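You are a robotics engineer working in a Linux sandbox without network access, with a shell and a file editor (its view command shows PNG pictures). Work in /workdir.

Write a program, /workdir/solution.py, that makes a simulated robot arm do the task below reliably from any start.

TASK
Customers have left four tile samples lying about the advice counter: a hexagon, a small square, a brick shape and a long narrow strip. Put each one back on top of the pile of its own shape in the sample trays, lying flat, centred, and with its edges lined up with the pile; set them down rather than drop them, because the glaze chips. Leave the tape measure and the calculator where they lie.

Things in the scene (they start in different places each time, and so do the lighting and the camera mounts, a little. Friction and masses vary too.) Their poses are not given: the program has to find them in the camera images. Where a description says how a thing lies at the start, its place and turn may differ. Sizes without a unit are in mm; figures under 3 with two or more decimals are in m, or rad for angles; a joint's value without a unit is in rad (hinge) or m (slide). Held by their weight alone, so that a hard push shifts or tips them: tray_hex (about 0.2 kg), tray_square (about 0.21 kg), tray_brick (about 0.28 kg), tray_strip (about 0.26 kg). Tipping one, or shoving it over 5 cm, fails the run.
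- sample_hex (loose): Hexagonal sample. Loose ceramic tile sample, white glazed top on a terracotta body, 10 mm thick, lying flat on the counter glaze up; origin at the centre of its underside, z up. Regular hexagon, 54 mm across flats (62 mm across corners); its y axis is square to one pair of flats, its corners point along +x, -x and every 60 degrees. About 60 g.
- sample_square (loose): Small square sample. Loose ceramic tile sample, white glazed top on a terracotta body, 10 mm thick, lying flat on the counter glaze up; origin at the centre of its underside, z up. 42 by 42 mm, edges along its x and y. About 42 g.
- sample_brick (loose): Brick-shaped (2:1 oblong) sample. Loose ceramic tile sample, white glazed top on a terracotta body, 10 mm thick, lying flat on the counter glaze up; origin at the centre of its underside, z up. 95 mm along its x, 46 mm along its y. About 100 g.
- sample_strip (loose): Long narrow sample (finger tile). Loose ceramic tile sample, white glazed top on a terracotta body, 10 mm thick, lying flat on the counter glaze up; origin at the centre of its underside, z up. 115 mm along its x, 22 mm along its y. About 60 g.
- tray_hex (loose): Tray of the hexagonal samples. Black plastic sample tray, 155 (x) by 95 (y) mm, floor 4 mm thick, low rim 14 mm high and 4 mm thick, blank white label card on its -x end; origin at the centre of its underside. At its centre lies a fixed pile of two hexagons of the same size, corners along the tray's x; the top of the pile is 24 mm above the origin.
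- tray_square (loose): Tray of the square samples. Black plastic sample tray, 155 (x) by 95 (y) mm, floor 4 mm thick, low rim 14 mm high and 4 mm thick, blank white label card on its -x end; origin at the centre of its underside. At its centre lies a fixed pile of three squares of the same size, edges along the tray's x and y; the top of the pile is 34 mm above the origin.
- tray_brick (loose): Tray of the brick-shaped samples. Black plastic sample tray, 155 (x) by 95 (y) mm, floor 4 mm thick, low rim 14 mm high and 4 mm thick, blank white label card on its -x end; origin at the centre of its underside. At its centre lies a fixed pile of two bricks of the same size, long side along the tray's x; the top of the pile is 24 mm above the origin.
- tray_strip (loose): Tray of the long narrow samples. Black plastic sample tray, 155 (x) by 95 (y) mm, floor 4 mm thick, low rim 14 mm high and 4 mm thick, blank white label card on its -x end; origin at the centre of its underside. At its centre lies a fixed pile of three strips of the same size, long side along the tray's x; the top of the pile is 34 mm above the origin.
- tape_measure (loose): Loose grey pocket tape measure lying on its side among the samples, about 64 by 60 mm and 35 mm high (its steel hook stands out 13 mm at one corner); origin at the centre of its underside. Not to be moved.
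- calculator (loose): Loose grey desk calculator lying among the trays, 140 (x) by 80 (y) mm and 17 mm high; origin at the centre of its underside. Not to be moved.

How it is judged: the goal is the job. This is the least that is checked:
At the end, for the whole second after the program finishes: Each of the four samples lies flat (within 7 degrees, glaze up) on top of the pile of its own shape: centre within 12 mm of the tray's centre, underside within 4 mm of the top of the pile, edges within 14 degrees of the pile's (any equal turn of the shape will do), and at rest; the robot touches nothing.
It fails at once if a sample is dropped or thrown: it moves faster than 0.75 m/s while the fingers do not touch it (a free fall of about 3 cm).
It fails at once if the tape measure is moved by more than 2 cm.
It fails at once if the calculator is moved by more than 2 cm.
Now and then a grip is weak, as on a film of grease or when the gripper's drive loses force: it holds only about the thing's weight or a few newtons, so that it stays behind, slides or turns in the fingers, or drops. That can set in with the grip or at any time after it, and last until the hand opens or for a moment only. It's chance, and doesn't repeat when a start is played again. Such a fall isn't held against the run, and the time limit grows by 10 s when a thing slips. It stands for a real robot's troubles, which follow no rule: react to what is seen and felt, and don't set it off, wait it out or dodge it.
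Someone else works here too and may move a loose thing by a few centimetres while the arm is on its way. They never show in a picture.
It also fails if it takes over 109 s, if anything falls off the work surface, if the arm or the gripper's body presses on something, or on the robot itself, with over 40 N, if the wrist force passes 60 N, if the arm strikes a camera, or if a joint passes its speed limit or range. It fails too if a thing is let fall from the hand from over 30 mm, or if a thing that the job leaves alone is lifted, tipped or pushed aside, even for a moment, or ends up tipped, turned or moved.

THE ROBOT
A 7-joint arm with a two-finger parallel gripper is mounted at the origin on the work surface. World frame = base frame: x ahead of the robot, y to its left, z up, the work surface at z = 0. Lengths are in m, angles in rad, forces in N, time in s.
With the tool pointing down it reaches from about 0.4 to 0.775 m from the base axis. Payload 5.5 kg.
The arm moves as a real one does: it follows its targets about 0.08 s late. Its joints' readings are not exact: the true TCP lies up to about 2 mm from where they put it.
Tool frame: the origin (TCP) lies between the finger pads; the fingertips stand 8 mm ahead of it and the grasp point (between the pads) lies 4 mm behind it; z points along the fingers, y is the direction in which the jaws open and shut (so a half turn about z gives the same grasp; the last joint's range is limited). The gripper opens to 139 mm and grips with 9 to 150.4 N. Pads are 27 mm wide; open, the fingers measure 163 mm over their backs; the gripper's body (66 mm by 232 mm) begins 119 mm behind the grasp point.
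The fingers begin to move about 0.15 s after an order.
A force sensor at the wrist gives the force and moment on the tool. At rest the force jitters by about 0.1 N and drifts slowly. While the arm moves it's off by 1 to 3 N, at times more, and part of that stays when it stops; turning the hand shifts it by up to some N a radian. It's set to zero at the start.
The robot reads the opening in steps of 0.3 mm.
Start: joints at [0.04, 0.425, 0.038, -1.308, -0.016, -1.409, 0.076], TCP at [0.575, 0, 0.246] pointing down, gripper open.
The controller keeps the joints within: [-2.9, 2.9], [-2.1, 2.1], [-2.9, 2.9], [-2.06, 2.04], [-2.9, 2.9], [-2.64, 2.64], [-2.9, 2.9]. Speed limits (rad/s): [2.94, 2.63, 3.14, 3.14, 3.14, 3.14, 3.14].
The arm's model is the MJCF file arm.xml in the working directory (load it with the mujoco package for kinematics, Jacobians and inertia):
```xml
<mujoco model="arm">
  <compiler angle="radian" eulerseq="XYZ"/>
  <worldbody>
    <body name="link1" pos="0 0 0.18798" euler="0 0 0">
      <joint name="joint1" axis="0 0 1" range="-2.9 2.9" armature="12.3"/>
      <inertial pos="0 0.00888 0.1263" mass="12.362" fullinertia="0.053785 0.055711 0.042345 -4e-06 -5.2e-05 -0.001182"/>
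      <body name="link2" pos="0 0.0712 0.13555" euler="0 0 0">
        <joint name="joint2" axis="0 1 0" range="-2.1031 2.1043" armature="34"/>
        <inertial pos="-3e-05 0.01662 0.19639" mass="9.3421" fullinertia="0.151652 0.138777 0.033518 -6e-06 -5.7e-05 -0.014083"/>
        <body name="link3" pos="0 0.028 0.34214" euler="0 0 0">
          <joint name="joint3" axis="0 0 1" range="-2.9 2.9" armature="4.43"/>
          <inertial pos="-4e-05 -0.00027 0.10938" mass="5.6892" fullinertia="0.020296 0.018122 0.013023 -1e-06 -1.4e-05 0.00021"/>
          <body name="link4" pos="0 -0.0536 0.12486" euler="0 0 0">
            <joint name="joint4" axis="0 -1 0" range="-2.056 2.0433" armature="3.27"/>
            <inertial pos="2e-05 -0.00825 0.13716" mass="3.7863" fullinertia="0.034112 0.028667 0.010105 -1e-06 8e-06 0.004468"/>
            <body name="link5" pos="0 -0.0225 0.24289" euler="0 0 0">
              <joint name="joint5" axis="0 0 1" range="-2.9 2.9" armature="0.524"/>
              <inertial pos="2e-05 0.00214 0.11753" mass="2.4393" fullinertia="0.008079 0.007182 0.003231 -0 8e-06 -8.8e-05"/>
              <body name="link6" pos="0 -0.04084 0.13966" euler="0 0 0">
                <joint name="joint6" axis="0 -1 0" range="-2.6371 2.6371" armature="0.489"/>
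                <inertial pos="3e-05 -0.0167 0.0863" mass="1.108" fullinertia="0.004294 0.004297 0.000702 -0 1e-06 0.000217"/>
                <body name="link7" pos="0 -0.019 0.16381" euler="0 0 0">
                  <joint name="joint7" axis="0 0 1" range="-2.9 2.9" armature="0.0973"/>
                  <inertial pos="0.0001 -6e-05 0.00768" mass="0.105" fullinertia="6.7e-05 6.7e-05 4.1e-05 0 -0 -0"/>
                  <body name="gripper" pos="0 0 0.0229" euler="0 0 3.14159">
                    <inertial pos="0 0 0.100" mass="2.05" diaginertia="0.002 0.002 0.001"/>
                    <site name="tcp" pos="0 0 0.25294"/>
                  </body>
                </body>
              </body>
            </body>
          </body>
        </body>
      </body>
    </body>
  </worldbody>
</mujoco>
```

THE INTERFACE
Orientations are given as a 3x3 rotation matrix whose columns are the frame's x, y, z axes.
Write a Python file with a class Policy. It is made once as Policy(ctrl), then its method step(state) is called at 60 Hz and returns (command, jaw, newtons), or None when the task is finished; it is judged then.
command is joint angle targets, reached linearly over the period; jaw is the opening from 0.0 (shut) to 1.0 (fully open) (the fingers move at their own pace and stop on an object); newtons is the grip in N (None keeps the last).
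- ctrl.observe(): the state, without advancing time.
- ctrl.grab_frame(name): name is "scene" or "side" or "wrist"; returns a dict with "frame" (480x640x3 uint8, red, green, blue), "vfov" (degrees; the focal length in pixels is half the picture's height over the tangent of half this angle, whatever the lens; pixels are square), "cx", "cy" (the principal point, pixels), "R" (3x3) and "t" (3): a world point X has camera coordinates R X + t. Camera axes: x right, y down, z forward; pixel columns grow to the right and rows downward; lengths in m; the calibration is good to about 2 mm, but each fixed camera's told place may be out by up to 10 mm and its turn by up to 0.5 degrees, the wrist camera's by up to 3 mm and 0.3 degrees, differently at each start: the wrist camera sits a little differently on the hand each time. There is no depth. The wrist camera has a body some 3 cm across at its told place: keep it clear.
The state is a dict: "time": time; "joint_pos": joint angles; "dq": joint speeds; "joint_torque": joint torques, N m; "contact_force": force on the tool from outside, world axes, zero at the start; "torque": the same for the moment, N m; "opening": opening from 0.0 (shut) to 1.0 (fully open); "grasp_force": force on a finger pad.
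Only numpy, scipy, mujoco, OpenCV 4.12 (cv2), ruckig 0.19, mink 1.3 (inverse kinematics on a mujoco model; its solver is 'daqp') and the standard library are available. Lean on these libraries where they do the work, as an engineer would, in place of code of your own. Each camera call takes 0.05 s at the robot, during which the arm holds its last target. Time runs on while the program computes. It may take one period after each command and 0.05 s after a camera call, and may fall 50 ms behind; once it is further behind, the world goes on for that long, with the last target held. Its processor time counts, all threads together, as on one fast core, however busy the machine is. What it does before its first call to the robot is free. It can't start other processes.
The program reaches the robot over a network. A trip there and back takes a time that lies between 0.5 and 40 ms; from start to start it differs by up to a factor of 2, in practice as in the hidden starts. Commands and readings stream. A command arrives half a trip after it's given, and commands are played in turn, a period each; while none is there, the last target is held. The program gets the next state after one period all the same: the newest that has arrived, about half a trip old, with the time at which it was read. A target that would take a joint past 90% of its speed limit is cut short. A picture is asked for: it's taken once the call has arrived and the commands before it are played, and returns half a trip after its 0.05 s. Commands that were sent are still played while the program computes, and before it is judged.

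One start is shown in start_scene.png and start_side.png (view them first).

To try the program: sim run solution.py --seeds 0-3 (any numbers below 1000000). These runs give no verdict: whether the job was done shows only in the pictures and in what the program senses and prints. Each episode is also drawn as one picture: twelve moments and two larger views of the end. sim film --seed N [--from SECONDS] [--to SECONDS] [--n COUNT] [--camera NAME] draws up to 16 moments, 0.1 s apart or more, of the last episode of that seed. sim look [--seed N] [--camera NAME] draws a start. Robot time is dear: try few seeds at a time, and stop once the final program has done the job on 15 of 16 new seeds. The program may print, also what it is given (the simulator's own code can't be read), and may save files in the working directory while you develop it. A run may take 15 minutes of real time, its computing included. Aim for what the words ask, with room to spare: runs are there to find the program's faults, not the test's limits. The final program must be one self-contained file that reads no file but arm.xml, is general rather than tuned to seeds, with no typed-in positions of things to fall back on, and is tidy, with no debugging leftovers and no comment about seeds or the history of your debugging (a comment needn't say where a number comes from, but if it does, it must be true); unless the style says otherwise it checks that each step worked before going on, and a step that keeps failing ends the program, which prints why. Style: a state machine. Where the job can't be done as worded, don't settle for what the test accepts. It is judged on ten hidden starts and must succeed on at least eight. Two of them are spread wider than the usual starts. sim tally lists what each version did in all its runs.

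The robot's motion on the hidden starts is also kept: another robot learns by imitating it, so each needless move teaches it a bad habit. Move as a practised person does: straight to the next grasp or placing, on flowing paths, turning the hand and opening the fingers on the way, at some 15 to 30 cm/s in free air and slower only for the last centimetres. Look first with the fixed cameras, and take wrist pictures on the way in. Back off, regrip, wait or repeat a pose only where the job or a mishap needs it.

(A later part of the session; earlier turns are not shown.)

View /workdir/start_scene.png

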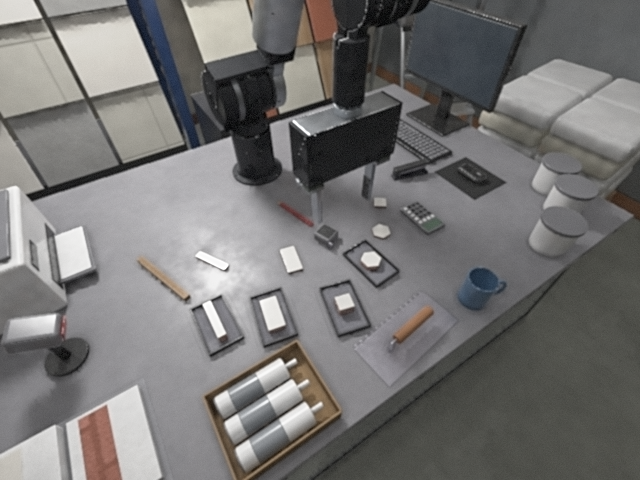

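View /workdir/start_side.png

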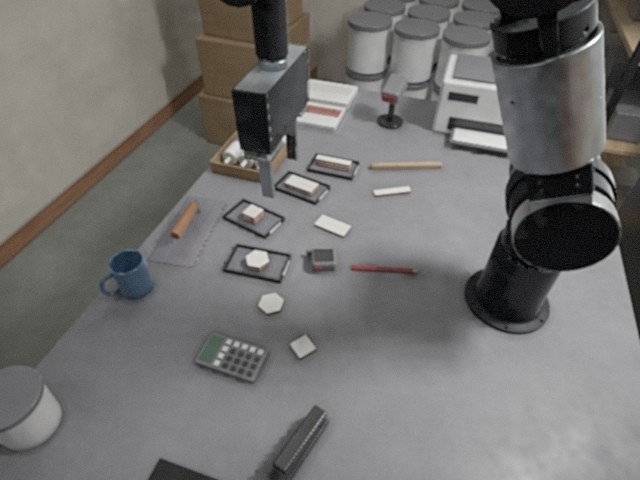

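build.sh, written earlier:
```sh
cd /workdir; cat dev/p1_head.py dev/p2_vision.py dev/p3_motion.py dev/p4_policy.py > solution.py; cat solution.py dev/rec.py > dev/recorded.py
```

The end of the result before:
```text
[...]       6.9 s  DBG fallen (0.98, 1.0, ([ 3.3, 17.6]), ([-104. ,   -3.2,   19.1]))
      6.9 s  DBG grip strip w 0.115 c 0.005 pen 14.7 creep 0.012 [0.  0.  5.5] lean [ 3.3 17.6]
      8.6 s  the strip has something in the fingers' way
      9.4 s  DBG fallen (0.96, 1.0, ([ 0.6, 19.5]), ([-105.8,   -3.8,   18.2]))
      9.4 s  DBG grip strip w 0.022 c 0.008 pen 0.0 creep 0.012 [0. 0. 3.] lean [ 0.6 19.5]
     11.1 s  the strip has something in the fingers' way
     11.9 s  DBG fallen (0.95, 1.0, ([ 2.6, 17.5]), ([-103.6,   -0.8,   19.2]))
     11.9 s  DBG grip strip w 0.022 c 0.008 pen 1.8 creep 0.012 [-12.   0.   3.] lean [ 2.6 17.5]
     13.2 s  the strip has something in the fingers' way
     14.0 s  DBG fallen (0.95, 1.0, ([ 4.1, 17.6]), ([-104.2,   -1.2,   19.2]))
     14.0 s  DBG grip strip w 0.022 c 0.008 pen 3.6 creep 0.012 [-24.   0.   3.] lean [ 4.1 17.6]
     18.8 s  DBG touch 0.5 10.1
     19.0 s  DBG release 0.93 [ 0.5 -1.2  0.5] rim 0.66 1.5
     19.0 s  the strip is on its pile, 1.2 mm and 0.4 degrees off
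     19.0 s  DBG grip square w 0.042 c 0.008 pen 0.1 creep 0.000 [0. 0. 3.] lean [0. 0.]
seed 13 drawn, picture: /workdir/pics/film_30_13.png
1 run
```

```bash
cd /workdir; sim film --seed 13 --from 6.9 --to 19.9 --n 12 --camera side; cat > dev/t8.py <<'E'
import sys,pickle,glob,numpy as np
sys.path.insert(0,'.'); from solution import *
np.set_printoptions(precision=2,suppress=True,linewidth=200)
A=Arm()
for f in sorted(glob.glob('data/run_*'))[-3::2]:
    st=pickle.load(open(f,'rb'))['steps']; print(f)
    for k,s in enumerate(st):
        if s[1] and (np.abs(s[0]['dq']).max()>2.2 and k%3==0 or k%90==0 and k>400 and k<1500): print(round(s[0]['time'],1),s[2],s[1][0],s[0]['dq'].max().round(1),A.hand_at(s[1][0])[:3,3])
E
python dev/t8.py
```

View /workdir/pics/film_30_13.png

```text
picture: /workdir/pics/part_1_13.png
data/run_1799221322248082277.pkl
8.1 RECOVER [ 0.07  0.48 -0.   -1.47  0.   -1.19 -0.05] -0.0 [0.57 0.   0.15]
9.9 FEEL [ 0.08  0.68 -0.   -1.51  0.   -0.96 -0.04] 0.0 [0.61 0.01 0.02]
11.4 LIFT [ 0.08  0.68 -0.   -1.51  0.   -0.95 -0.04] 0.0 [0.61 0.01 0.02]
13.0 TOUCH [ 0.07  0.74 -0.   -1.32  0.   -1.08 -0.04] 0.0 [0.65 0.01 0.04]
14.5 SINK [ 0.28  0.57 -0.   -1.53  0.   -1.03  0.28] 0.4 [0.57 0.12 0.07]
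16.1 CARRY [ 0.31  0.59 -0.   -1.54  0.   -1.02  0.29] 0.3 [0.57 0.14 0.06]
17.6 SETTLE [ 0.45  0.76 -0.   -1.27  0.   -1.11  0.28] 0.1 [0.61 0.26 0.04]
19.1 RECOVER [ 0.45  0.74  0.   -1.25 -0.   -1.15  0.28] 0.2 [0.61 0.26 0.06]
21.0 DESCEND [ 0.54  0.46 -0.   -1.93 -0.33 -0.39  0.55] 0.3 [0.61 0.26 0.07]
22.5 RECOVER [ 0.54  0.52  0.   -1.98 -0.47 -0.27  0.68] 0.2 [0.61 0.26 0.03]
24.2 SINK [ 0.53  0.54 -0.   -1.44 -0.1  -1.08  0.31] 0.9 [0.58 0.26 0.13]
25.7 FEEL [ 0.71  0.58 -0.   -1.95 -0.91 -0.52  1.27] 0.0 [0.6  0.26 0.03]
33.9 SINK [ 0.55  0.53 -0.   -1.53 -0.19 -0.96 -0.19] 2.3 [0.6  0.24 0.12]
33.9 SINK [ 0.56  0.52 -0.   -1.57 -0.23 -0.91 -0.05] 2.5 [0.6  0.24 0.12]
34.0 SINK [ 0.58  0.51 -0.   -1.62 -0.27 -0.86  0.08] 2.6 [0.6  0.25 0.11]
34.0 SINK [ 0.6   0.5  -0.   -1.66 -0.32 -0.82  0.23] 2.7 [0.6  0.25 0.11]
34.1 SINK [ 0.62  0.49 -0.   -1.7  -0.38 -0.77  0.37] 2.8 [0.6  0.25 0.11]
34.1 SINK [ 0.64  0.49 -0.   -1.74 -0.44 -0.73  0.52] 2.8 [0.6  0.25 0.1 ]
34.2 SINK [ 0.66  0.49 -0.   -1.78 -0.51 -0.69  0.66] 2.8 [0.6  0.25 0.1 ]
34.2 SINK [ 0.67  0.49 -0.   -1.82 -0.58 -0.66  0.79] 2.8 [0.6  0.25 0.09]
34.3 SINK [ 0.68  0.5  -0.   -1.85 -0.64 -0.63  0.91] 2.8 [0.6  0.26 0.09]
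34.3 SINK [ 0.69  0.51 -0.   -1.87 -0.7  -0.62  0.99] 2.4 [0.6  0.26 0.08]
data/run_1799221472405721735.pkl
8.2 SINK [ 0.26  1.28  0.   -0.06  0.12 -2.04 -1.12] 2.3 [0.69 0.2  0.11]
8.2 SINK [ 0.26  1.51 -0.    0.43  0.15 -2.31 -1.16] 2.7 [0.67 0.19 0.09]
8.3 SINK [ 0.25  1.29 -0.   -0.06  0.13 -2.04 -1.26] 2.5 [0.68 0.19 0.1 ]
8.4 SINK [ 0.24  1.2  -0.   -0.33  0.13 -1.9  -1.4 ] 1.1 [0.67 0.18 0.08]
8.5 DESCEND [ 0.24  1.76  0.04  0.93  0.14 -2.58 -1.3 ] 1.5 [0.61 0.15 0.05]
9.1 RECOVER [ 0.27  0.97  0.   -0.59  0.05 -1.67 -1.42] 1.6 [0.71 0.18 0.14]
9.1 RECOVER [ 0.27  0.92 -0.   -0.68  0.03 -1.6  -1.41] 1.8 [0.71 0.17 0.15]
9.2 RECOVER [ 0.27  0.88 -0.   -0.75  0.02 -1.54 -1.41] 2.0 [0.71 0.17 0.15]
10.2 SINK [ 0.27  1.02  0.   -0.54  0.04 -1.7  -0.88] 1.7 [0.71 0.18 0.13]
10.6 SINK [ 0.27  1.25 -0.   -0.13  0.07 -1.98 -0.28] 2.4 [0.7  0.18 0.11]
11.5 RECOVER [ 0.3   1.    0.   -0.59  0.05 -1.7   0.18] 1.6 [0.68 0.19 0.12]
11.6 RECOVER [ 0.31  0.93 -0.   -0.7   0.04 -1.61  0.19] 1.7 [0.68 0.19 0.13]
11.6 RECOVER [ 0.31  0.87 -0.   -0.8   0.03 -1.54  0.2 ] 1.8 [0.68 0.19 0.14]
11.7 RECOVER [ 0.32  0.82 -0.   -0.88  0.02 -1.49  0.2 ] 1.9 [0.67 0.19 0.14]
11.7 RECOVER [ 0.33  0.79 -0.   -0.94  0.01 -1.44  0.21] 2.0 [0.67 0.19 0.15]
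11.8 RECOVER [ 0.33  0.76 -0.   -0.98  0.01 -1.41  0.21] 1.9 [0.67 0.19 0.15]
12.8 SINK [ 0.27  1.16  0.   -0.32  0.1  -1.89  0.17] 2.4 [0.68 0.19 0.1 ]
12.8 SINK [ 0.26  1.27  0.   -0.12  0.11 -2.01  0.18] 2.7 [0.68 0.19 0.1 ]
12.9 SINK [ 0.26  1.29 -0.   -0.1   0.12 -2.02  0.18] 2.8 [0.68 0.19 0.09]
12.9 SINK [ 0.26  0.96 -0.01 -0.84  0.1  -1.62  0.12] 2.2 [0.61 0.16 0.07]
13.5 RECOVER [ 0.27  1.52 -0.    0.46  0.12 -2.29  0.23] 2.5 [0.68 0.19 0.09]
13.5 RECOVER [ 0.28  1.56 -0.    0.58  0.11 -2.34  0.24] 2.9 [0.68 0.19 0.1 ]
13.6 RECOVER [ 0.29  1.58 -0.    0.69  0.1  -2.39  0.24] 2.9 [0.68 0.19 0.11]
13.6 RECOVER [ 0.3   1.6  -0.    0.78  0.08 -2.42  0.24] 2.8 [0.68 0.19 0.12]
13.7 RECOVER [ 0.31  1.62 -0.    0.85  0.06 -2.45  0.24] 2.8 [0.67 0.19 0.13]
```

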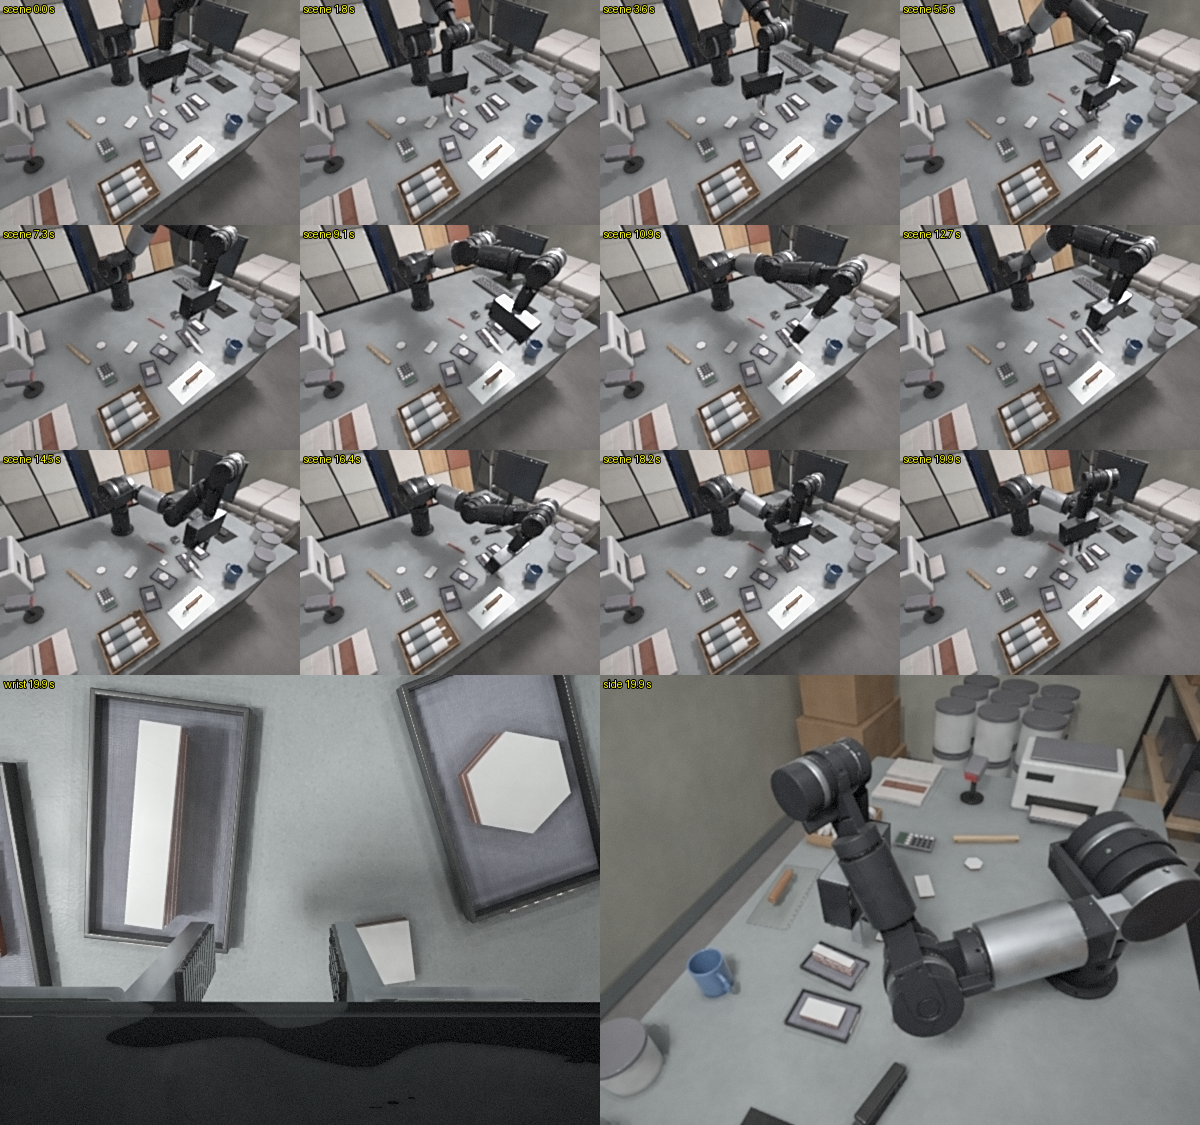

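```bash
cd /workdir; python - <<'E'
import sys; sys.path.insert(0,'dev'); from ed import edit
edit('dev/p1_head.py',("REACH = (0.34, 0.80)\n","SHOULDER_HEIGHT, UPPER_ARM, FOREARM, WRIST_TO_TIPS = 0.324, 0.467, 0.383, 0.448\nREACH = (0.34, 0.80)\n"),
 ("FEEL_SPEED, TOUCH_SPEED","MAX_JOINT_SPEED = 2.3\nFEEL_SPEED, TOUCH_SPEED"))
edit('dev/p3_motion.py',
 ("def travel_axes",'''def may_lean(hand):
    """Whether the arm can give the hand its lean with neither the elbow nor the wrist near straight."""
    lean = norm(lean_of(hand))
    if lean < 0.05 or lean > MAX_LEAN:
        return lean < 0.05
    wrist = transform(hand, np.array([0, 0, WRIST_TO_TIPS])) - [0, 0, SHOULDER_HEIGHT]
    distance = norm(wrist)
    if not 0.45 < distance < 0.82:
        return False
    slope = np.arcsin(wrist[2] / distance) - np.arccos((distance ** 2 + FOREARM ** 2 - UPPER_ARM ** 2) / (2 * distance * FOREARM))
    forearm = np.r_[np.cos(slope) * wrist[:2] / norm(wrist[:2]), np.sin(slope)]
    return -forearm @ hand[:3, 2] < np.cos(0.35)


def travel_axes'''),
 ("        self.commanded, self.measured =","        model.joint(\"joint4\").range[1] = -0.3  # the elbow must never straighten and flip over\n        self.commanded, self.measured ="),
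 ("min_distance_from_limits=0.03)]","min_distance_from_limits=0.03),\n                       mink.VelocityLimit(model, {f\"joint{k}\": MAX_JOINT_SPEED for k in range(1, 8)})]"),
 ("TURN_SPEED, 0.8, 0.8]","TURN_SPEED, 0.5, 0.5]"),
 ("self.elbow_task], DT, ","self.elbow_task], DT / 2, "),("integrate_inplace(speeds, DT)","integrate_inplace(speeds, DT / 2)"))
edit('dev/p4_policy.py',
 (("            roll = np.arcsin(","    def grips(self"),'''            # The hand can lean with the sample, or keep its jaws level, or stay upright.
            pose = self.sample @ span
            roll = np.arcsin(pose[2, 1])
            to_lower_side = pose_at(z=-abs(np.sin(roll)) * width / 2)
            attitudes = [(np.eye(4), 0.0), (leaning(-roll, 0) @ to_lower_side, 0.1 + 15 * abs(roll)),
                         (inv(pose) @ pose_at(*pose[:3, 3], yaw_of(pose)) @ to_lower_side, 0.2 + 20 * norm(lean_of(pose)))]
            for (attitude, extra), higher, closer in itertools.product(attitudes, (0, 0.0025), (0, 0.003)):
                yield Grip(span @ attitude @ pose_at(z=TIP_HEIGHT + higher), width, JAW_CLEARANCE - closer,
                           penalty + extra + 800 * (higher + closer))

'''),
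 ("or norm(lean_of(hand)) > MAX_LEAN:","or not may_lean(hand):"),
 ("        if held is not None:\n","        if held is not None and may_lean(job.tray @ self.seat @ inv(held)):\n"))
E
sh dev/build.sh; sim run dev/mislay2.py --seeds 13 | sed 's/np.float64//g; s/array//g' | grep -v "data/run\|DBG sample\|DBG held"
```

```text
seed 13: ran (68.29 s, 1.49 s of it while the program computed)
  peaks (forces smoothed over 0.04 s; joint_speed as a share of its limit): {'wrist_N': 18.96, 'joint_speed': 0.54}; upsets: ['sample_hex was moved 32 mm at 28.7 s']
  printed:
      0.0 s  DBG grip strip w 0.022 c 0.008 pen 0.0 creep 0.000 [0. 0. 3.] lean [0. 0.]
      5.8 s  DBG touch 2.8 11.5
      6.0 s  DBG release 0.65 [72.  -1.  -1.5] rim 0.84 71.5
      6.0 s  the strip may not lie right on its pile
      7.0 s  DBG fallen (0.94, 1.0, ([-0. , 16.7]), ([-103.7,   -2.7,   20. ]))
      7.0 s  DBG grip strip w 0.022 c 0.005 pen 25.3 creep 0.019 [-0.7  0.1  2.5] lean [ 0. -0.]
     12.3 s  DBG touch 0.1 8.2
     12.5 s  DBG release 0.95 [ 2.  -0.6 -0.1] rim 0.69 4.8
     12.5 s  the strip is on its pile, 2.1 mm and 0.0 degrees off
     12.5 s  DBG grip square w 0.042 c 0.008 pen 0.1 creep 0.000 [0. 0. 3.] lean [0. 0.]
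     19.2 s  DBG touch -3.0 0.1
     19.4 s  DBG release 0.88 [ 89.7 -10.9 -18.9] rim 0.74 85.1
     19.4 s  the square may not lie right on its pile
     20.5 s  DBG fallen (0.98, 1.0, ([ 5.5, 16.9]), ([-94.8,  10.7,   8.3]))
     20.5 s  DBG grip square w 0.042 c 0.008 pen 26.7 creep 0.016 [ 0.8 -0.3 -2.7] lean [-0. -0.]
     25.1 s  the placing of the square is corrected by 13 mm
     27.3 s  DBG touch -2.3 3.3
     27.5 s  DBG release 0.82 [ 3.5  0.8 -2.5] rim 0.74 5.0
     27.5 s  the square is on its pile, 3.6 mm and 1.8 degrees off
     27.5 s  DBG grip hexagon w 0.054 c 0.008 pen 0.0 creep 0.000 [0. 0. 3.] lean [0. 0.]
     29.8 s  the hexagon has moved by 33 mm
     35.7 s  DBG touch -3.0 0.3
     35.9 s  DBG release 0.49 [-44.9 -80.9  -9. ] rim 0.67 91.5
     35.9 s  the hexagon may not lie right on its pile
     37.0 s  DBG fallen (0.99, 1.0, ([  5.8, -17.2]), ([-92.3,  -2.3,   9.3]))
     37.0 s  DBG grip hexagon w 0.054 c 0.008 pen 9.1 creep 0.012 [-0.7 -0.4 -2.7] lean [2.6 0.5]
     41.8 s  DBG release 0.74 [1.8 0.9 8. ] rim 0.73 2.0
     41.8 s  the hexagon may not lie right on its pile
     42.9 s  DBG fallen (0.98, 1.0, ([ 0., -0.]), ([ 1.1,  2.2, 24. ]))
     42.9 s  the hexagon lies right on its pile
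     42.9 s  DBG grip brick w 0.046 c 0.008 pen 0.0 creep 0.000 [0. 0. 3.] lean [0. 0.]
     50.2 s  DBG touch -2.9 0.2
     50.5 s  DBG release 0.87 [-101.4    7.5   -8.9] rim 0.54 102.4
     50.5 s  the brick may not lie right on its pile
     51.5 s  DBG fallen (0.99, 1.0, ([ -0.5, -11.6]), ([-98.3,   7.7,  10.1]))
     51.5 s  DBG grip brick w 0.046 c 0.008 pen 6.9 creep 0.025 [24.  0.  3.] lean [ -0.5 -11.6]
     57.4 s  DBG touch 0.6 11.5
     57.6 s  DBG release 0.96 [0.3 1.  0.4] rim 0.73 0.8
     57.6 s  the brick is on its pile, 1.0 mm and 1.2 degrees off
     58.5 s  the square no longer seems to lie right on its pile
     61.1 s  DBG fallen (0.99, 1.0, ([0., 0.]), ([ 0.4, -7.3, 34. ]))
     61.1 s  DBG grip square w 0.042 c 0.008 pen 0.0 creep 0.012 [0. 0. 3.] lean [0. 0.]
     65.8 s  DBG touch -0.3 11.6
     66.0 s  DBG release 0.80 [-0.   0.4 -0.4] rim 0.88 0.3
     66.0 s  the square is on its pile, 0.4 mm and 0.3 degrees off
     66.8 s  all four samples are on their piles
seed 13 drawn, picture: /workdir/pics/film_31_13.png
1 run
```

```bash
cd /workdir; sed -i '/DBG/d' dev/p4_policy.py; sh dev/build.sh; wc -l solution.py; awk 'length>120{print FILENAME": "FNR": "length}' solution.py; sed -n '/^# -* planning/,$p' solution.py
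```

```text
1257 solution.py
solution.py: 315: 122
solution.py: 595: 130
solution.py: 746: 123
solution.py: 1006: 124
solution.py: 1078: 124
solution.py: 1080: 126
# ---------------------------------------------------------------- planning

@dataclass(eq=False)
class Grip:
    pose: np.ndarray  # of the hand in the sample's frame
    width: float  # of the sample between the fingers
    clearance: float
    penalty: float  # in seconds, for all that makes it less safe
    creep: float = 0.0  # the last part of the way down, which has to be felt

    @property
    def opening(self):
        return self.width + 2 * self.clearance

    def room(self, sample, obstacles):
        """The distance from each obstacle point to what the fingers sweep as they close."""
        x, y, z = transform(inv(sample @ self.pose), obstacles).T
        sweep = self.clearance + FINGER_THICKNESS
        room = np.maximum(np.abs(x) - FINGER_WIDTH / 2, np.abs(np.abs(y) - (self.width + sweep) / 2) - sweep / 2)
        return np.where(z > -0.001, room, np.inf)


@dataclass(eq=False)
class Job:
    """What is known about one sample and its tray."""
    shape: Shape
    sample: np.ndarray = None
    tray: np.ndarray = None
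    clutter: np.ndarray = None
    height_error: float = 0.0  # of the wrist camera, measured on this sample as it lay on the counter
    blocked: list = field(default_factory=list)  # hand poses that the fingers could not reach
    tries: int = 0
    done: bool = False

    @property
    def awkward(self):
        """Whether the sample lies anywhere but flat on the counter, so that its height is not well known."""
        return self.sample[2, 3] > TRAY_FLOOR / 2

    def is_seated(self, sample, height_error=0.002):
        on_tray = inv(self.tray) @ sample
        return (norm(on_tray[:2, 3]) < 0.004 and abs(on_tray[2, 3] - self.shape.pile_top) < height_error
                and abs(wrap(yaw_of(on_tray), self.shape.period)) < 0.09 and norm(lean_of(on_tray)) < 0.05)

    def tray_height(self, points):
        """The height of the tray below each of some points, or 0."""
        local = transform(inv(self.tray), points)
        inside = (TRAY_SIZE / 2 - np.abs(local[:, :2])).min(axis=1)
        return np.select([self.shape.covers(local), inside > RIM_WIDTH, inside > 0],
                         [self.shape.pile_top + THICKNESS * self.done, TRAY_FLOOR, RIM_HEIGHT])

    def possible_grips(self):
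        """Across the middle is best. The other ways are for a sample with little room around it."""
        shape = self.shape
        spans = [(turn, shape.width, 0.0) for turn in shape.turns]
        if shape.symmetry == 2:
            spans += [(turn @ pose_at(shift), shape.width, 150 * abs(shift))
                      for turn in shape.turns for shift in (-0.024, -0.012, 0.012, 0.024)]
            spans += [(turn @ pose_at(yaw=np.pi / 2), shape.length, 3.0) for turn in shape.turns]
        for span, width, penalty in spans:
            if not self.awkward:
                yield Grip(span @ pose_at(z=TIP_HEIGHT), width, JAW_CLEARANCE, penalty)
                continue
            # The hand can lean with the sample, or keep its jaws level, or stay upright.
            pose = self.sample @ span
            roll = np.arcsin(pose[2, 1])
            to_lower_side = pose_at(z=-abs(np.sin(roll)) * width / 2)
            attitudes = [(np.eye(4), 0.0), (leaning(-roll, 0) @ to_lower_side, 0.1 + 15 * abs(roll)),
                         (inv(pose) @ pose_at(*pose[:3, 3], yaw_of(pose)) @ to_lower_side, 0.2 + 20 * norm(lean_of(pose)))]
            for (attitude, extra), higher, closer in itertools.product(attitudes, (0, 0.0025), (0, 0.003)):
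                yield Grip(span @ attitude @ pose_at(z=TIP_HEIGHT + higher), width, JAW_CLEARANCE - closer,
                           penalty + extra + 800 * (higher + closer))

    def grips(self, obstacles):
        """The best few grips among the obstacles."""
        grips = []
        for grip in self.possible_grips():
            hand = self.sample @ grip.pose
            tried = any(gap(hand, old) < 0.004 and abs(hand[:3, 1] @ old[:3, 1]) > 0.995 for old in self.blocked)
            if tried or abs(twist_of(hand)) > MAX_TWIST or not may_lean(hand):
                continue
            room = grip.room(self.sample, obstacles)
            grip.penalty += 1e5 * (0.010 - room.min(initial=0.010)) ** 2 + 0.1 * (room < 0).sum()
            close = transform(inv(hand), obstacles[room < 0.005])[:, 2]
            grip.creep = min((close + 0.007).max(initial=0.012 if self.awkward else 0.0), 0.04)
            grips.append(grip)
        return sorted(grips, key=lambda grip: grip.penalty)[:6]

    def seat(self, grip):
        """The sample's pose on the pile, in the tray's frame, that needs the least turning of the hand."""
        seats = [pose_at(z=self.shape.pile_top) @ turn for turn in self.shape.turns]
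        return min(seats, key=lambda seat: carry_cost(self.sample @ grip.pose, self.tray @ seat @ grip.pose))


def support_height(jobs, points):
    """The height of the counter or of a tray below each of some points."""
    trays = [job.tray_height(points) for job in jobs if job.tray is not None]
    return np.max([np.zeros(len(points))] + trays, axis=0)


def move_cost(a, b):
    """Roughly the seconds that a move between two hand poses takes, with turning counted a little extra."""
    turn = abs(heading_of(a) - heading_of(b))
    return max(gap(a, b) / TRAVEL_SPEED, turn / TURN_SPEED) + 0.15 * turn


def carry_cost(pick, place):
    # The camera has to face outwards to see the pile ahead of the held sample.
    return move_cost(pick, place) + 5 * max(0.0, abs(twist_of(place)) - 1.5)


def obstacles_for(job, jobs):
    """Points near a job's sample that the fingers must stay clear of."""
    ground = np.mgrid[-0.09:0.09:0.002, -0.09:0.09:0.002, 0:1].reshape(3, -1).T + job.sample[:3, 3]
    ground[:, 2] = support_height(jobs, ground)
    samples = [transform(other.sample, SAMPLE_EDGES[other.shape].points) for other in jobs
               if other is not job and other.sample is not None and not other.done]
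    clutter = job.clutter
    for tray in (other.tray for other in jobs if other.tray is not None):
        clutter = clutter[(np.abs(transform(inv(tray), clutter)[:, :2]) > TRAY_SIZE / 2 + 0.008).any(axis=1)]
    return np.concatenate([ground if job.awkward else ground[ground[:, 2] > 0], clutter] + samples)


def plan(hand, waiting, jobs):
    """The (job, grip) pairs of the quickest way through the waiting jobs."""
    options = {job: [] for job in waiting}
    for job in waiting:
        for grip in job.grips(obstacles_for(job, jobs)):
            pick, place = job.sample @ grip.pose, job.tray @ job.seat(grip) @ grip.pose
            options[job].append((grip, pick, place, grip.penalty + carry_cost(pick, place)))
    ends = {None: hand, **{grip: place for job in waiting for grip, _, place, _ in options[job]}}

    @functools.cache
    def best(last_grip, left):
        ways = []
        for job in left:
            for grip, pick, _, cost in options[job]:
                rest_cost, rest = best(grip, left - {job})
                ways.append((move_cost(ends[last_grip], pick) + cost + rest_cost, [(job, grip)] + rest))
        return min(ways, key=lambda way: way[0], default=(0.0, []))

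    return best(None, frozenset(waiting))[1]


# ----------------------------------------------------------- state machine

class State(Enum):
    SURVEY = auto()  # find the samples and the trays with the fixed cameras
    LEAVE = auto()  # rise until the fingers are free to travel
    APPROACH = auto()  # travel to the sample
    SINK = auto()  # curve down towards it and take a wrist picture
    DESCEND = auto()  # bring the fingers down beside it
    FEEL = auto()  # creep the last part of the way where the fingers may touch something
    GRIP = auto()  # close the fingers and check the hold
    REOPEN = auto()  # open them again after a bad grip
    LIFT = auto()  # rise until the sample is free to travel
    CARRY = auto()  # travel to the tray
    LOWER = auto()  # curve down towards it and take a wrist picture of sample and pile
    SETTLE = auto()  # slow down over the last centimetre
    TOUCH = auto()  # creep until the pile is felt
    RELEASE = auto()  # open the fingers and check the result
    RECOVER = auto()  # look for a sample that is not where it should be
    WITHDRAW = auto()  # rise and check all the piles
    DONE = auto()


class Policy:
    """Each state has a method of its name that runs once a period and returns the next state, or None to stay."""

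    def __init__(self, ctrl):
        self.ctrl = ctrl
        self.arm = Arm()
        self.jobs = [Job(shape) for shape in SHAPES]
        self.state, self.entered = State.SURVEY, 0.0
        self.jaw = JAW_SPAN
        self.queue = []  # the planned (job, grip) pairs
        self.job = self.chosen = None  # the pair in hand
        self.held = self.seat = None  # the sample's pose in the hand, and its goal in the tray's frame
        self.mount = None  # the wrist camera's pose in the hand
        self.corrections = {"scene": np.zeros(3), "side": np.zeros(3)}  # of the fixed cameras' places
        self.forces = collections.deque(maxlen=12)
        self.baseline = 0.0
        self.free_above = 0.0
        self.looks = self.surveys = 0

    def step(self, reading):
        joints = np.array(reading["joint_pos"])
        if self.arm.travel is None:
            self.arm.start(joints)
        self.now = reading["time"]
        self.hand = self.arm.hand_at(joints)
        self.opening = reading["opening"] * JAW_SPAN
        self.grasp_force = reading["grasp_force"]
        self.forces.append(reading["contact_force"][2])

        carrying = self.state in (State.LIFT, State.CARRY, State.LOWER, State.SETTLE, State.TOUCH)
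        if carrying and self.opening < self.chosen.width - 0.005:
            following = self.sample_lost()
        else:
            following = getattr(self, self.state.name.lower())()
        if following is not None:
            self.state, self.entered = following, self.now
        if self.state is State.DONE:
            return None
        return self.arm.advance(), self.jaw / JAW_SPAN, GRIP_FORCE

    # Helpers

    @property
    def gripping(self):
        """The hand's pose at the grip."""
        return self.job.sample @ self.chosen.pose

    @property
    def placing(self):
        """The hand's pose with the sample on its pile."""
        return self.job.tray @ self.seat @ inv(self.held)

    @property
    def slack(self):
        """How far the height of the placing may be out."""
        return 0.004 if self.job.awkward or abs(self.held[2, 2]) < 0.998 else 0.0008

    @property
    def bump(self):
        """The sudden part of the upward force on the hand."""
        return self.forces[-1] - self.forces[0]

    def say(self, message):
        print(f"{self.now:5.1f} s  {message}")

    def give_up(self, why):
        self.say(f"giving up: {why}")
        return State.DONE

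    def fixed_views(self):
        views = []
        for camera, correction in self.corrections.items():
            view = View(self.ctrl.grab_frame(camera), self.hand)
            view.position += correction
            view.hide_gripper_body()
            view.hide_fingers(self.opening, 0.008)
            views.append(view)
        return views

    def wrist_view(self, hide_fingers=True):
        view = View(self.ctrl.grab_frame("wrist"))
        if self.mount is None:
            self.mount = inv(self.hand) @ view.pose
        view.hand = view.pose @ inv(self.mount)
        view.hide_gripper_body()
        if hide_fingers:
            view.hide_fingers(self.opening, 0.003)
        self.arm.ease()
        return view

    def calibrate(self, fixed, wrist, things):
        """Shift each fixed camera, and all that it saw, so that it agrees with the wrist picture."""
        errors = {view: [] for view in fixed}
        for (shape, is_pile), group in things.items():
            edges, track = (PILE_EDGES, track_tray) if is_pile else (SAMPLE_EDGES, track_sample)
            guess = mean_pose(group)
            fit = wrist.judge(edges[shape], guess).seen > 0.55 and track(wrist, shape, guess)
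            if fit and fit.quality > 0.8:
                for sighting in group:
                    errors[sighting.view].append(fit.pose[:3, 3] - sighting.pose[:3, 3])
        shifts = {view: np.median(errors[view] or [np.zeros(3)], axis=0) for view in fixed}
        for camera, view in zip(self.corrections, fixed):
            self.corrections[camera] += shifts[view]
            view.position += shifts[view]
        for sighting in itertools.chain(*things.values()):
            sighting.pose[:3, 3] += shifts[sighting.view]

    def note_sample(self, job, pose, fixed):
        """Record a sample's pose and what stands around it."""
        fits = {view: view.fit(SAMPLE_EDGES[job.shape], pose, reaches=(4, 3, 2)) for view in fixed}
        seen_from = [(view, fit.pose if fit.quality > 0.7 else pose) for view, fit in fits.items()]
        job.sample, job.clutter = pose, transform(pose, clutter_around(job.shape, seen_from))
        job.clutter[:, 2] = CLUTTER_HEIGHT

    def take_up(self, job, grip):
        self.job, self.chosen, self.looks = job, grip, 0
        self.free_above = min(self.arm.z + 0.012, CLUTTER_HEIGHT + 0.015)
        if self.arm.z < SEARCH_HEIGHT - 0.01:
            self.arm.go_to_height(max(CRUISE_HEIGHT, self.gripping[2, 3] + LOOK_HEIGHT))
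        return State.LEAVE

    def take_up_again(self):
        way = plan(self.arm.hand, [self.job], self.jobs)
        return self.take_up(*way[0]) if way else self.give_up(f"there is no way to grip the {self.job.shape.name}")

    def next_job(self):
        if self.queue:
            return self.take_up(*self.queue.pop(0))
        self.arm.go_to_height(max(self.arm.z, CRUISE_HEIGHT + 0.02))
        return State.WITHDRAW if all(job.done for job in self.jobs) else State.SURVEY

    def retry(self, why, then):
        self.job.tries += 1
        if self.job.tries >= MAX_TRIES:
            return self.give_up(f"the {self.job.shape.name} {why}, after {MAX_TRIES} tries")
        self.say(f"the {self.job.shape.name} {why}")
        return then()

    def start_search(self):
        """Rise to where the wrist camera has the sample's likely place in the middle of its view."""
        self.arm.go_to_height(SEARCH_HEIGHT)
        self.looks = 0
        return State.RECOVER

    def sample_lost(self):
        job = self.job
        self.jaw = self.chosen.opening
        if self.state is State.LIFT or gap(self.hand, self.gripping) < 0.01:
            self.arm.travel_to(self.gripping)
            return self.retry("stayed behind", self.start_search if job.awkward else self.take_up_again)
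        job.sample = pose_at(*(self.hand @ self.held)[:2, 3])
        return self.retry("slipped from the fingers", self.start_search)

    def fingers_blocked(self):
        self.arm.stop_at_height(self.hand[2, 3] + 0.001)
        self.job.blocked.append(self.gripping)
        return self.retry("has something in the fingers' way", self.start_search)

    def neighbour_moved(self, view):
        """Update the other loose samples close by, and tell whether any has moved."""
        moved = False
        for other, _ in self.queue:
            if gap(other.sample, self.job.sample) < 0.14 and view.judge(SAMPLE_EDGES[other.shape], other.sample).seen > 0.5:
                fit = track_sample(view, other.shape, other.sample)
                if fit and fit.quality > 0.85 and gap(fit.pose, other.sample) > MOVED:
                    other.sample, moved = fit.pose, True
        return moved

    def let_go(self):
        self.arm.stop_at_height(self.hand[2, 3] + 0.0007)
        self.jaw = self.chosen.width + 2 * JAW_CLEARANCE
        return State.RELEASE

    # States

    def survey(self):
        if self.arm.height.time_left > 0 or self.arm.travel.time_left > 0:
            return None
        fixed = self.fixed_views()
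        wrist = self.wrist_view() if self.surveys == 0 else None
        things = identify(fixed)
        if wrist:
            self.calibrate(fixed, wrist, things)
        self.surveys += 1
        waiting, missing = [], []
        for job in (job for job in self.jobs if not job.done):
            if (job.shape, True) in things:
                job.tray = mean_pose(things[job.shape, True])
            if (job.shape, False) in things and job.tray is not None:
                self.note_sample(job, mean_pose(things[job.shape, False]), fixed)
                waiting.append(job)
            else:
                missing.append(job.shape.name)
        if waiting:
            self.queue = plan(self.arm.hand, waiting, self.jobs)
            return self.next_job()
        if self.surveys >= MAX_TRIES:
            return self.give_up(f"cannot find the sample or the tray of: {', '.join(missing)}")
        # The arm itself may be in the way: look again from the other side of the counter.
        bearing = -0.5 if self.hand[1, 3] > 0 else 0.5
        self.arm.travel_to(pose_at(yaw=bearing) @ pose_at(0.5))
        self.arm.go_to_height(2 * SEARCH_HEIGHT)
        return None

    def leave(self):
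        if self.arm.z < self.free_above:
            return None
        distance, drop = gap(self.arm.hand, self.gripping), max(0.0, self.arm.z - CRUISE_HEIGHT)
        self.arm.travel_to(self.gripping, TRAVEL_SPEED * max(0.5, distance / np.hypot(distance, drop + 1e-6)))
        return State.APPROACH

    def approach(self):
        arm = self.arm
        if arm.z > self.free_above + 0.01:
            self.jaw = self.chosen.opening
        if arm.travel.time_left < 0.55 or arm.z > SEARCH_HEIGHT - 0.01:
            self.jaw = self.chosen.opening
            arm.go_to_height(self.gripping[2, 3] + LOOK_HEIGHT, end_speed=-0.13, duration=arm.travel.time_left - 0.12)
            return State.SINK
        return None

    def sink(self):
        job, arm = self.job, self.arm
        if arm.height.time_left > 0:
            return None
        view = self.wrist_view()
        fit = track_sample(view, job.shape, job.sample)
        self.looks += 1
        if fit is None or self.looks > 3:
            arm.travel_to(self.gripping)
            return self.retry("is not where it was", self.start_search)
        if job.tries == 0 and fit.seen > 0.6:
            job.height_error = view.refine(SAMPLE_EDGES[job.shape], fit.pose, LYING_LEVEL, (3, 2))[2, 3]
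        moved, job.sample = gap(fit.pose, job.sample), fit.pose
        crowded = self.neighbour_moved(view) and (self.chosen.room(job.sample, obstacles_for(job, self.jobs)) < 0.005).any()
        if moved > MOVED or crowded:
            self.say(f"the {job.shape.name} " + ("has a new neighbour" if crowded else f"has moved by {1000 * moved:.0f} mm"))
            for _, self.chosen in plan(arm.hand, [job], self.jobs):
                self.jaw = self.chosen.opening
            arm.travel_to(self.gripping)
            arm.go_to_height(job.sample[2, 3] + CLUTTER_HEIGHT + 0.013, duration=arm.travel.time_left - 0.1)
            return None
        if self.chosen.creep:
            above = self.gripping @ pose_at(z=self.chosen.creep)
            arm.travel_to(above)
            arm.go_to_height(above[2, 3], 0.11, 0.4, -FEEL_SPEED, arm.travel.time_left)
        else:
            arm.travel_to(self.gripping)
            arm.go_to_height(self.gripping[2, 3], 0.12, 0.35, duration=arm.travel.time_left + 0.2)
        return State.DESCEND

    def descend(self):
        arm = self.arm
        if self.bump > 12:
            return self.fingers_blocked()
        if self.chosen.creep and arm.height.time_left <= 0:
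            self.baseline = np.median(self.forces)
            arm.go_to_height(self.gripping[2, 3], FEEL_SPEED)
            arm.travel_to(self.gripping, duration=arm.height.time_left)
            return State.FEEL
        if not self.chosen.creep and arm.height.time_left < 0.08:
            self.jaw = 0.0
            return State.GRIP
        return None

    def feel(self):
        if self.forces[-1] - self.baseline > 4:
            if self.hand[2, 3] > self.gripping[2, 3] + 0.003:
                return self.fingers_blocked()
            self.arm.stop_at_height(self.hand[2, 3] + 0.001)
        if self.arm.height.time_left <= 0:
            self.jaw = 0.0
            return State.GRIP
        return None

    def grip(self):
        job = self.job
        misfit = self.opening - self.chosen.width
        if abs(misfit) < 0.002 and self.grasp_force > 0.7 * GRIP_FORCE and self.arm.height.time_left <= 0:
            # Of the sample's equal turns, take the one nearest to the hand's. The jaws have set it level.
            turn = min(job.shape.turns, key=lambda turn: abs(yaw_of(inv(turn) @ self.chosen.pose)))
            held = inv(self.chosen.pose) @ turn
            self.held, self.seat = pose_at(*held[:3, 3], yaw_of(held)), job.seat(self.chosen) @ turn
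            self.looks = 0
            self.arm.go_to_height(max(CARRY_HEIGHT, self.arm.z + 0.03))
            return State.LIFT
        if misfit < -0.005 or self.now - self.entered > 0.9:
            self.jaw = self.chosen.opening
            why = "is held too weakly" if abs(misfit) < 0.002 else "is not squarely between the fingers"
            return self.retry(why, lambda: State.REOPEN)
        return None

    def reopen(self):
        if self.opening < self.chosen.opening - 0.003 and self.now - self.entered < 1.0:
            return None
        job = self.job
        fit = self.wrist_view(hide_fingers=False).fit(SHADED_EDGES[job.shape], job.sample)
        if fit.quality > 0.7 and gap(fit.pose, job.sample) < 0.005 and job.tries < 3:
            self.jaw = 0.0
            return State.GRIP
        return self.start_search()

    def lift(self):
        if self.arm.z < self.gripping[2, 3] + 0.018:
            return None
        self.arm.travel_to(self.placing)
        return State.CARRY

    def carry(self):
        arm = self.arm
        if arm.travel.time_left > 0.7 or arm.z < CARRY_HEIGHT - 0.015:
            return None
        arm.go_to_height(self.placing[2, 3] + CHECK_HEIGHT, end_speed=-0.07, duration=arm.travel.time_left - 0.33)
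        return State.LOWER

    def lower(self):
        job, arm = self.job, self.arm
        if arm.height.time_left > 0:
            return None
        view, before = self.wrist_view(hide_fingers=False), self.placing
        self.looks += 1
        held = track_held(view, job.shape, self.held)
        if held is not None and may_lean(job.tray @ self.seat @ inv(held)):
            self.held = held
        view.hide_fingers(self.opening, 0.004)
        view.hide(view.hand @ self.held, prism(job.shape.outline + 0.002 * np.sign(job.shape.outline), 0, THICKNESS))
        fit = track_tray(view, job.shape, job.tray)
        if fit is None:
            if self.looks >= MAX_TRIES:
                return self.give_up(f"cannot make out the tray of the {job.shape.name}")
            # From higher up and further back, the pile shows ahead of the held sample.
            arm.travel_to(self.placing @ pose_at(-0.03 * self.looks))
            arm.go_to_height(min(CARRY_HEIGHT + 0.04 * self.looks, 0.2), duration=arm.travel.time_left)
            return None
        job.tray = fit.pose
        arm.travel_to(self.placing, 0.18)
        change = inv(before) @ self.placing
        if (norm(change[:3, 3]) > MOVED or arm.z > self.placing[2, 3] + 2 * CHECK_HEIGHT) and self.looks < MAX_TRIES:
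            self.say(f"the placing of the {job.shape.name} is corrected by {1000 * norm(change[:3, 3]):.0f} mm")
            arm.go_to_height(self.placing[2, 3] + CHECK_HEIGHT - 0.006, duration=arm.travel.time_left - 0.2)
            return None
        arm.go_to_height(self.placing[2, 3] + self.slack, 0.075, 0.22, -TOUCH_SPEED, arm.travel.time_left + 0.05)
        return State.SETTLE

    def settle(self):
        if self.bump > 12:
            return self.let_go()
        if self.arm.height.time_left > 0:
            return None
        self.baseline = np.median(self.forces)
        self.arm.go_to_height(self.placing[2, 3] - self.slack - 0.002, max(TOUCH_SPEED, 2 * self.slack))
        return State.TOUCH

    def touch(self):
        # A sample that slides in a weak grip gives no force to feel: the end of the move stands for it.
        if self.forces[-1] - self.baseline > 3 or self.arm.height.time_left < -0.1:
            return self.let_go()
        return None

    def release(self):
        job = self.job
        if self.opening < self.chosen.width + 0.006:
            return self.give_up("the fingers do not open") if self.now - self.entered > 2 else None
        view, goal = self.wrist_view(hide_fingers=False), job.tray @ self.seat
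        job.sample = view.hand @ self.held
        fit = view.fit(SHADED_EDGES[job.shape], job.sample, reaches=(8, 5, 3, 2))
        view.hide_fingers(self.opening, 0.004)
        view.hide(job.sample, prism(job.shape.outline, -job.shape.pile_top, THICKNESS))
        rim = view.fit_rim(job.tray, (10, 6, 3, 2))
        if not (fit.quality > 0.5 and job.is_seated(fit.pose, self.slack + 0.003)
                and rim.quality > 0.35 and gap(rim.pose, fit.pose) < 0.007):
            return self.retry("may not lie right on its pile", self.start_search)
        self.say(f"the {job.shape.name} is on its pile, {1000 * gap(fit.pose, goal):.1f} mm and "
                 f"{abs(np.degrees(yaw_of(inv(goal) @ fit.pose))):.1f} degrees off")
        job.done = True
        return self.next_job()

    def recover(self):
        job, arm = self.job, self.arm
        if self.looks == 0 and arm.z > CARRY_HEIGHT - 0.015:
            self.looks, self.jaw = 1, JAW_SPAN
            arm.travel_to(pose_at(*job.sample[:2, 3], 0, yaw_of(arm.hand)) @ pose_at(-0.035))
        if self.looks == 0 or arm.height.time_left > 0 or arm.travel.time_left > 0:
            return None
        wrist, fixed = self.wrist_view(), self.fixed_views()
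        wrist.position[2] -= job.height_error
        for other in (other for other in self.jobs if other.tray is not None):
            rim = wrist.fit_rim(other.tray, (12, 8, 5, 3, 2))
            if rim.quality > 0.6 and rim.seen > 0.6 and gap(rim.pose, other.tray) > 0.002:
                other.tray = rim.pose
        fit = find_fallen(wrist, fixed, job.shape, job.sample, functools.partial(support_height, self.jobs))
        if fit is None or fit.seen < 0.7:
            group = None if fit else identify(fixed).get((job.shape, False))
            behind = pose_at(*job.sample[:2, 3], 0, yaw_of(arm.hand)) @ pose_at(-0.05)
            job.sample = fit.pose if fit else mean_pose(group) if group else behind
            return self.retry("is not in full sight of the wrist camera", self.start_search)
        if job.is_seated(fit.pose):
            self.say(f"the {job.shape.name} lies right on its pile")
            job.done = True
            return self.next_job()
        self.note_sample(job, fit.pose, fixed)
        return self.take_up_again()

    def withdraw(self):
        if self.arm.height.time_left > 0:
            return None
        fixed = self.fixed_views()
        for job in self.jobs:
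            if looks_disturbed(fixed, job.shape, job.tray):
                self.job, job.done = job, False
                job.sample = job.tray @ pose_at(z=job.shape.pile_top)
                return self.retry("no longer seems to lie right on its pile", self.start_search)
        self.say("all four samples are on their piles")
        return State.DONE
```

```bash
cd /workdir; cat > dev/t9.py <<'E'
import sys,pickle,glob,numpy as np
sys.path.insert(0,'.'); import solution as S; from solution import *
np.set_printoptions(precision=2,suppress=True,linewidth=200)
old,new=[],[]; starts=[pickle.load(open(f,'rb')) for f in glob.glob('data/start_*')]; starts=[(d['scene'],d['side']) for d in starts]
for k,f in enumerate(sorted(glob.glob('data/run_*'))):
    L=pickle.load(open(f,'rb')); st=L['steps']
    if k>=11: starts.append((L['frames'][0][2],L['frames'][1][2]))
    if not 1<=k<10: continue
    F=np.array([s[0]['contact_force'][2] for s in st]); idx=[i for i in range(12,len(st)) if st[i][2] in('DESCEND','SETTLE')]
    old.append(max(F[i]-F[i-11] for i in idx)); new.append(max(F[i]-np.median(F[i-11:i+1]) for i in idx))
print('bump',np.array(old),np.array(new))
pr,lr=[],[]
for a in starts:
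    vs=[View(x,pose_at(.5746,0,.238)) for x in a]
    for v in vs: v.hide_gripper_body(); v.hide_fingers(.139,.008)
    th=identify(vs); assert len(th)==8
    for (sh,p),g in th.items():
        for s in g:
            pose=s.pose if p else s.view.slide(s.pose,THICKNESS,sh.pile_top)
            (pr if p else lr).append((max(s.view.judge(s.view.rim(pose@t),pose@t).quality for t in sh.turns),s.score))
pr,lr=np.array(pr),np.array(lr); print(len(starts),'pile rim',np.sort(pr[:,0])[:8],'loose rim',np.sort(lr[:,0])[-5:],'scores',np.sort(pr[:,1])[:6],np.sort(lr[:,1])[:6])
rng=np.random.default_rng(0); bad=n=0; A=Arm(); A.start(np.array([0.04,0.425,0.038,-1.308,-0.016,-1.409,0.076]))
for i in range(40000):
    try:
        if rng.random()<.5: A.ease()
        far=rng.random()<.4; h=A.hand
        A.travel_to(pose_at(yaw=rng.uniform(-.8,.8))@pose_at(rng.uniform(.4,.77),yaw=rng.uniform(-2,2)) if far else h@pose_at(*rng.normal(0,.003,2)*rng.integers(2),0,rng.normal(0,.01)),rng.choice([.26,.18]))
        sp=rng.choice([.2,.12,.075,.012]); A.go_to_height(rng.uniform(0,.15),sp,rng.choice([.8,.35,.22]),-rng.choice([0,.008,min(sp,.13)]),rng.uniform(-.3,1.2))
    except Exception as e:
        bad+=1
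        if bad<3: print(type(e),str(e)[:200])
    for _ in range(rng.integers(1,60)): A.travel.advance(); A.height.advance()
print('ruckig errors',bad)
E
python dev/t9.py
```

```text
bump [3.55 3.72 3.32 7.11 4.46 4.98 6.86 6.1  6.88] [1.98 1.82 1.99 3.33 3.95 3.05 3.26 3.35 4.27]
19 pile rim [0.53 0.55 0.55 0.56 0.56 0.56 0.57 0.58] loose rim [0.14 0.14 0.17 0.18 0.19] scores [0.88 0.9  0.95 0.95 0.95 0.96] [0.95 0.95 0.95 0.96 0.97 0.97]
ruckig errors 0
```

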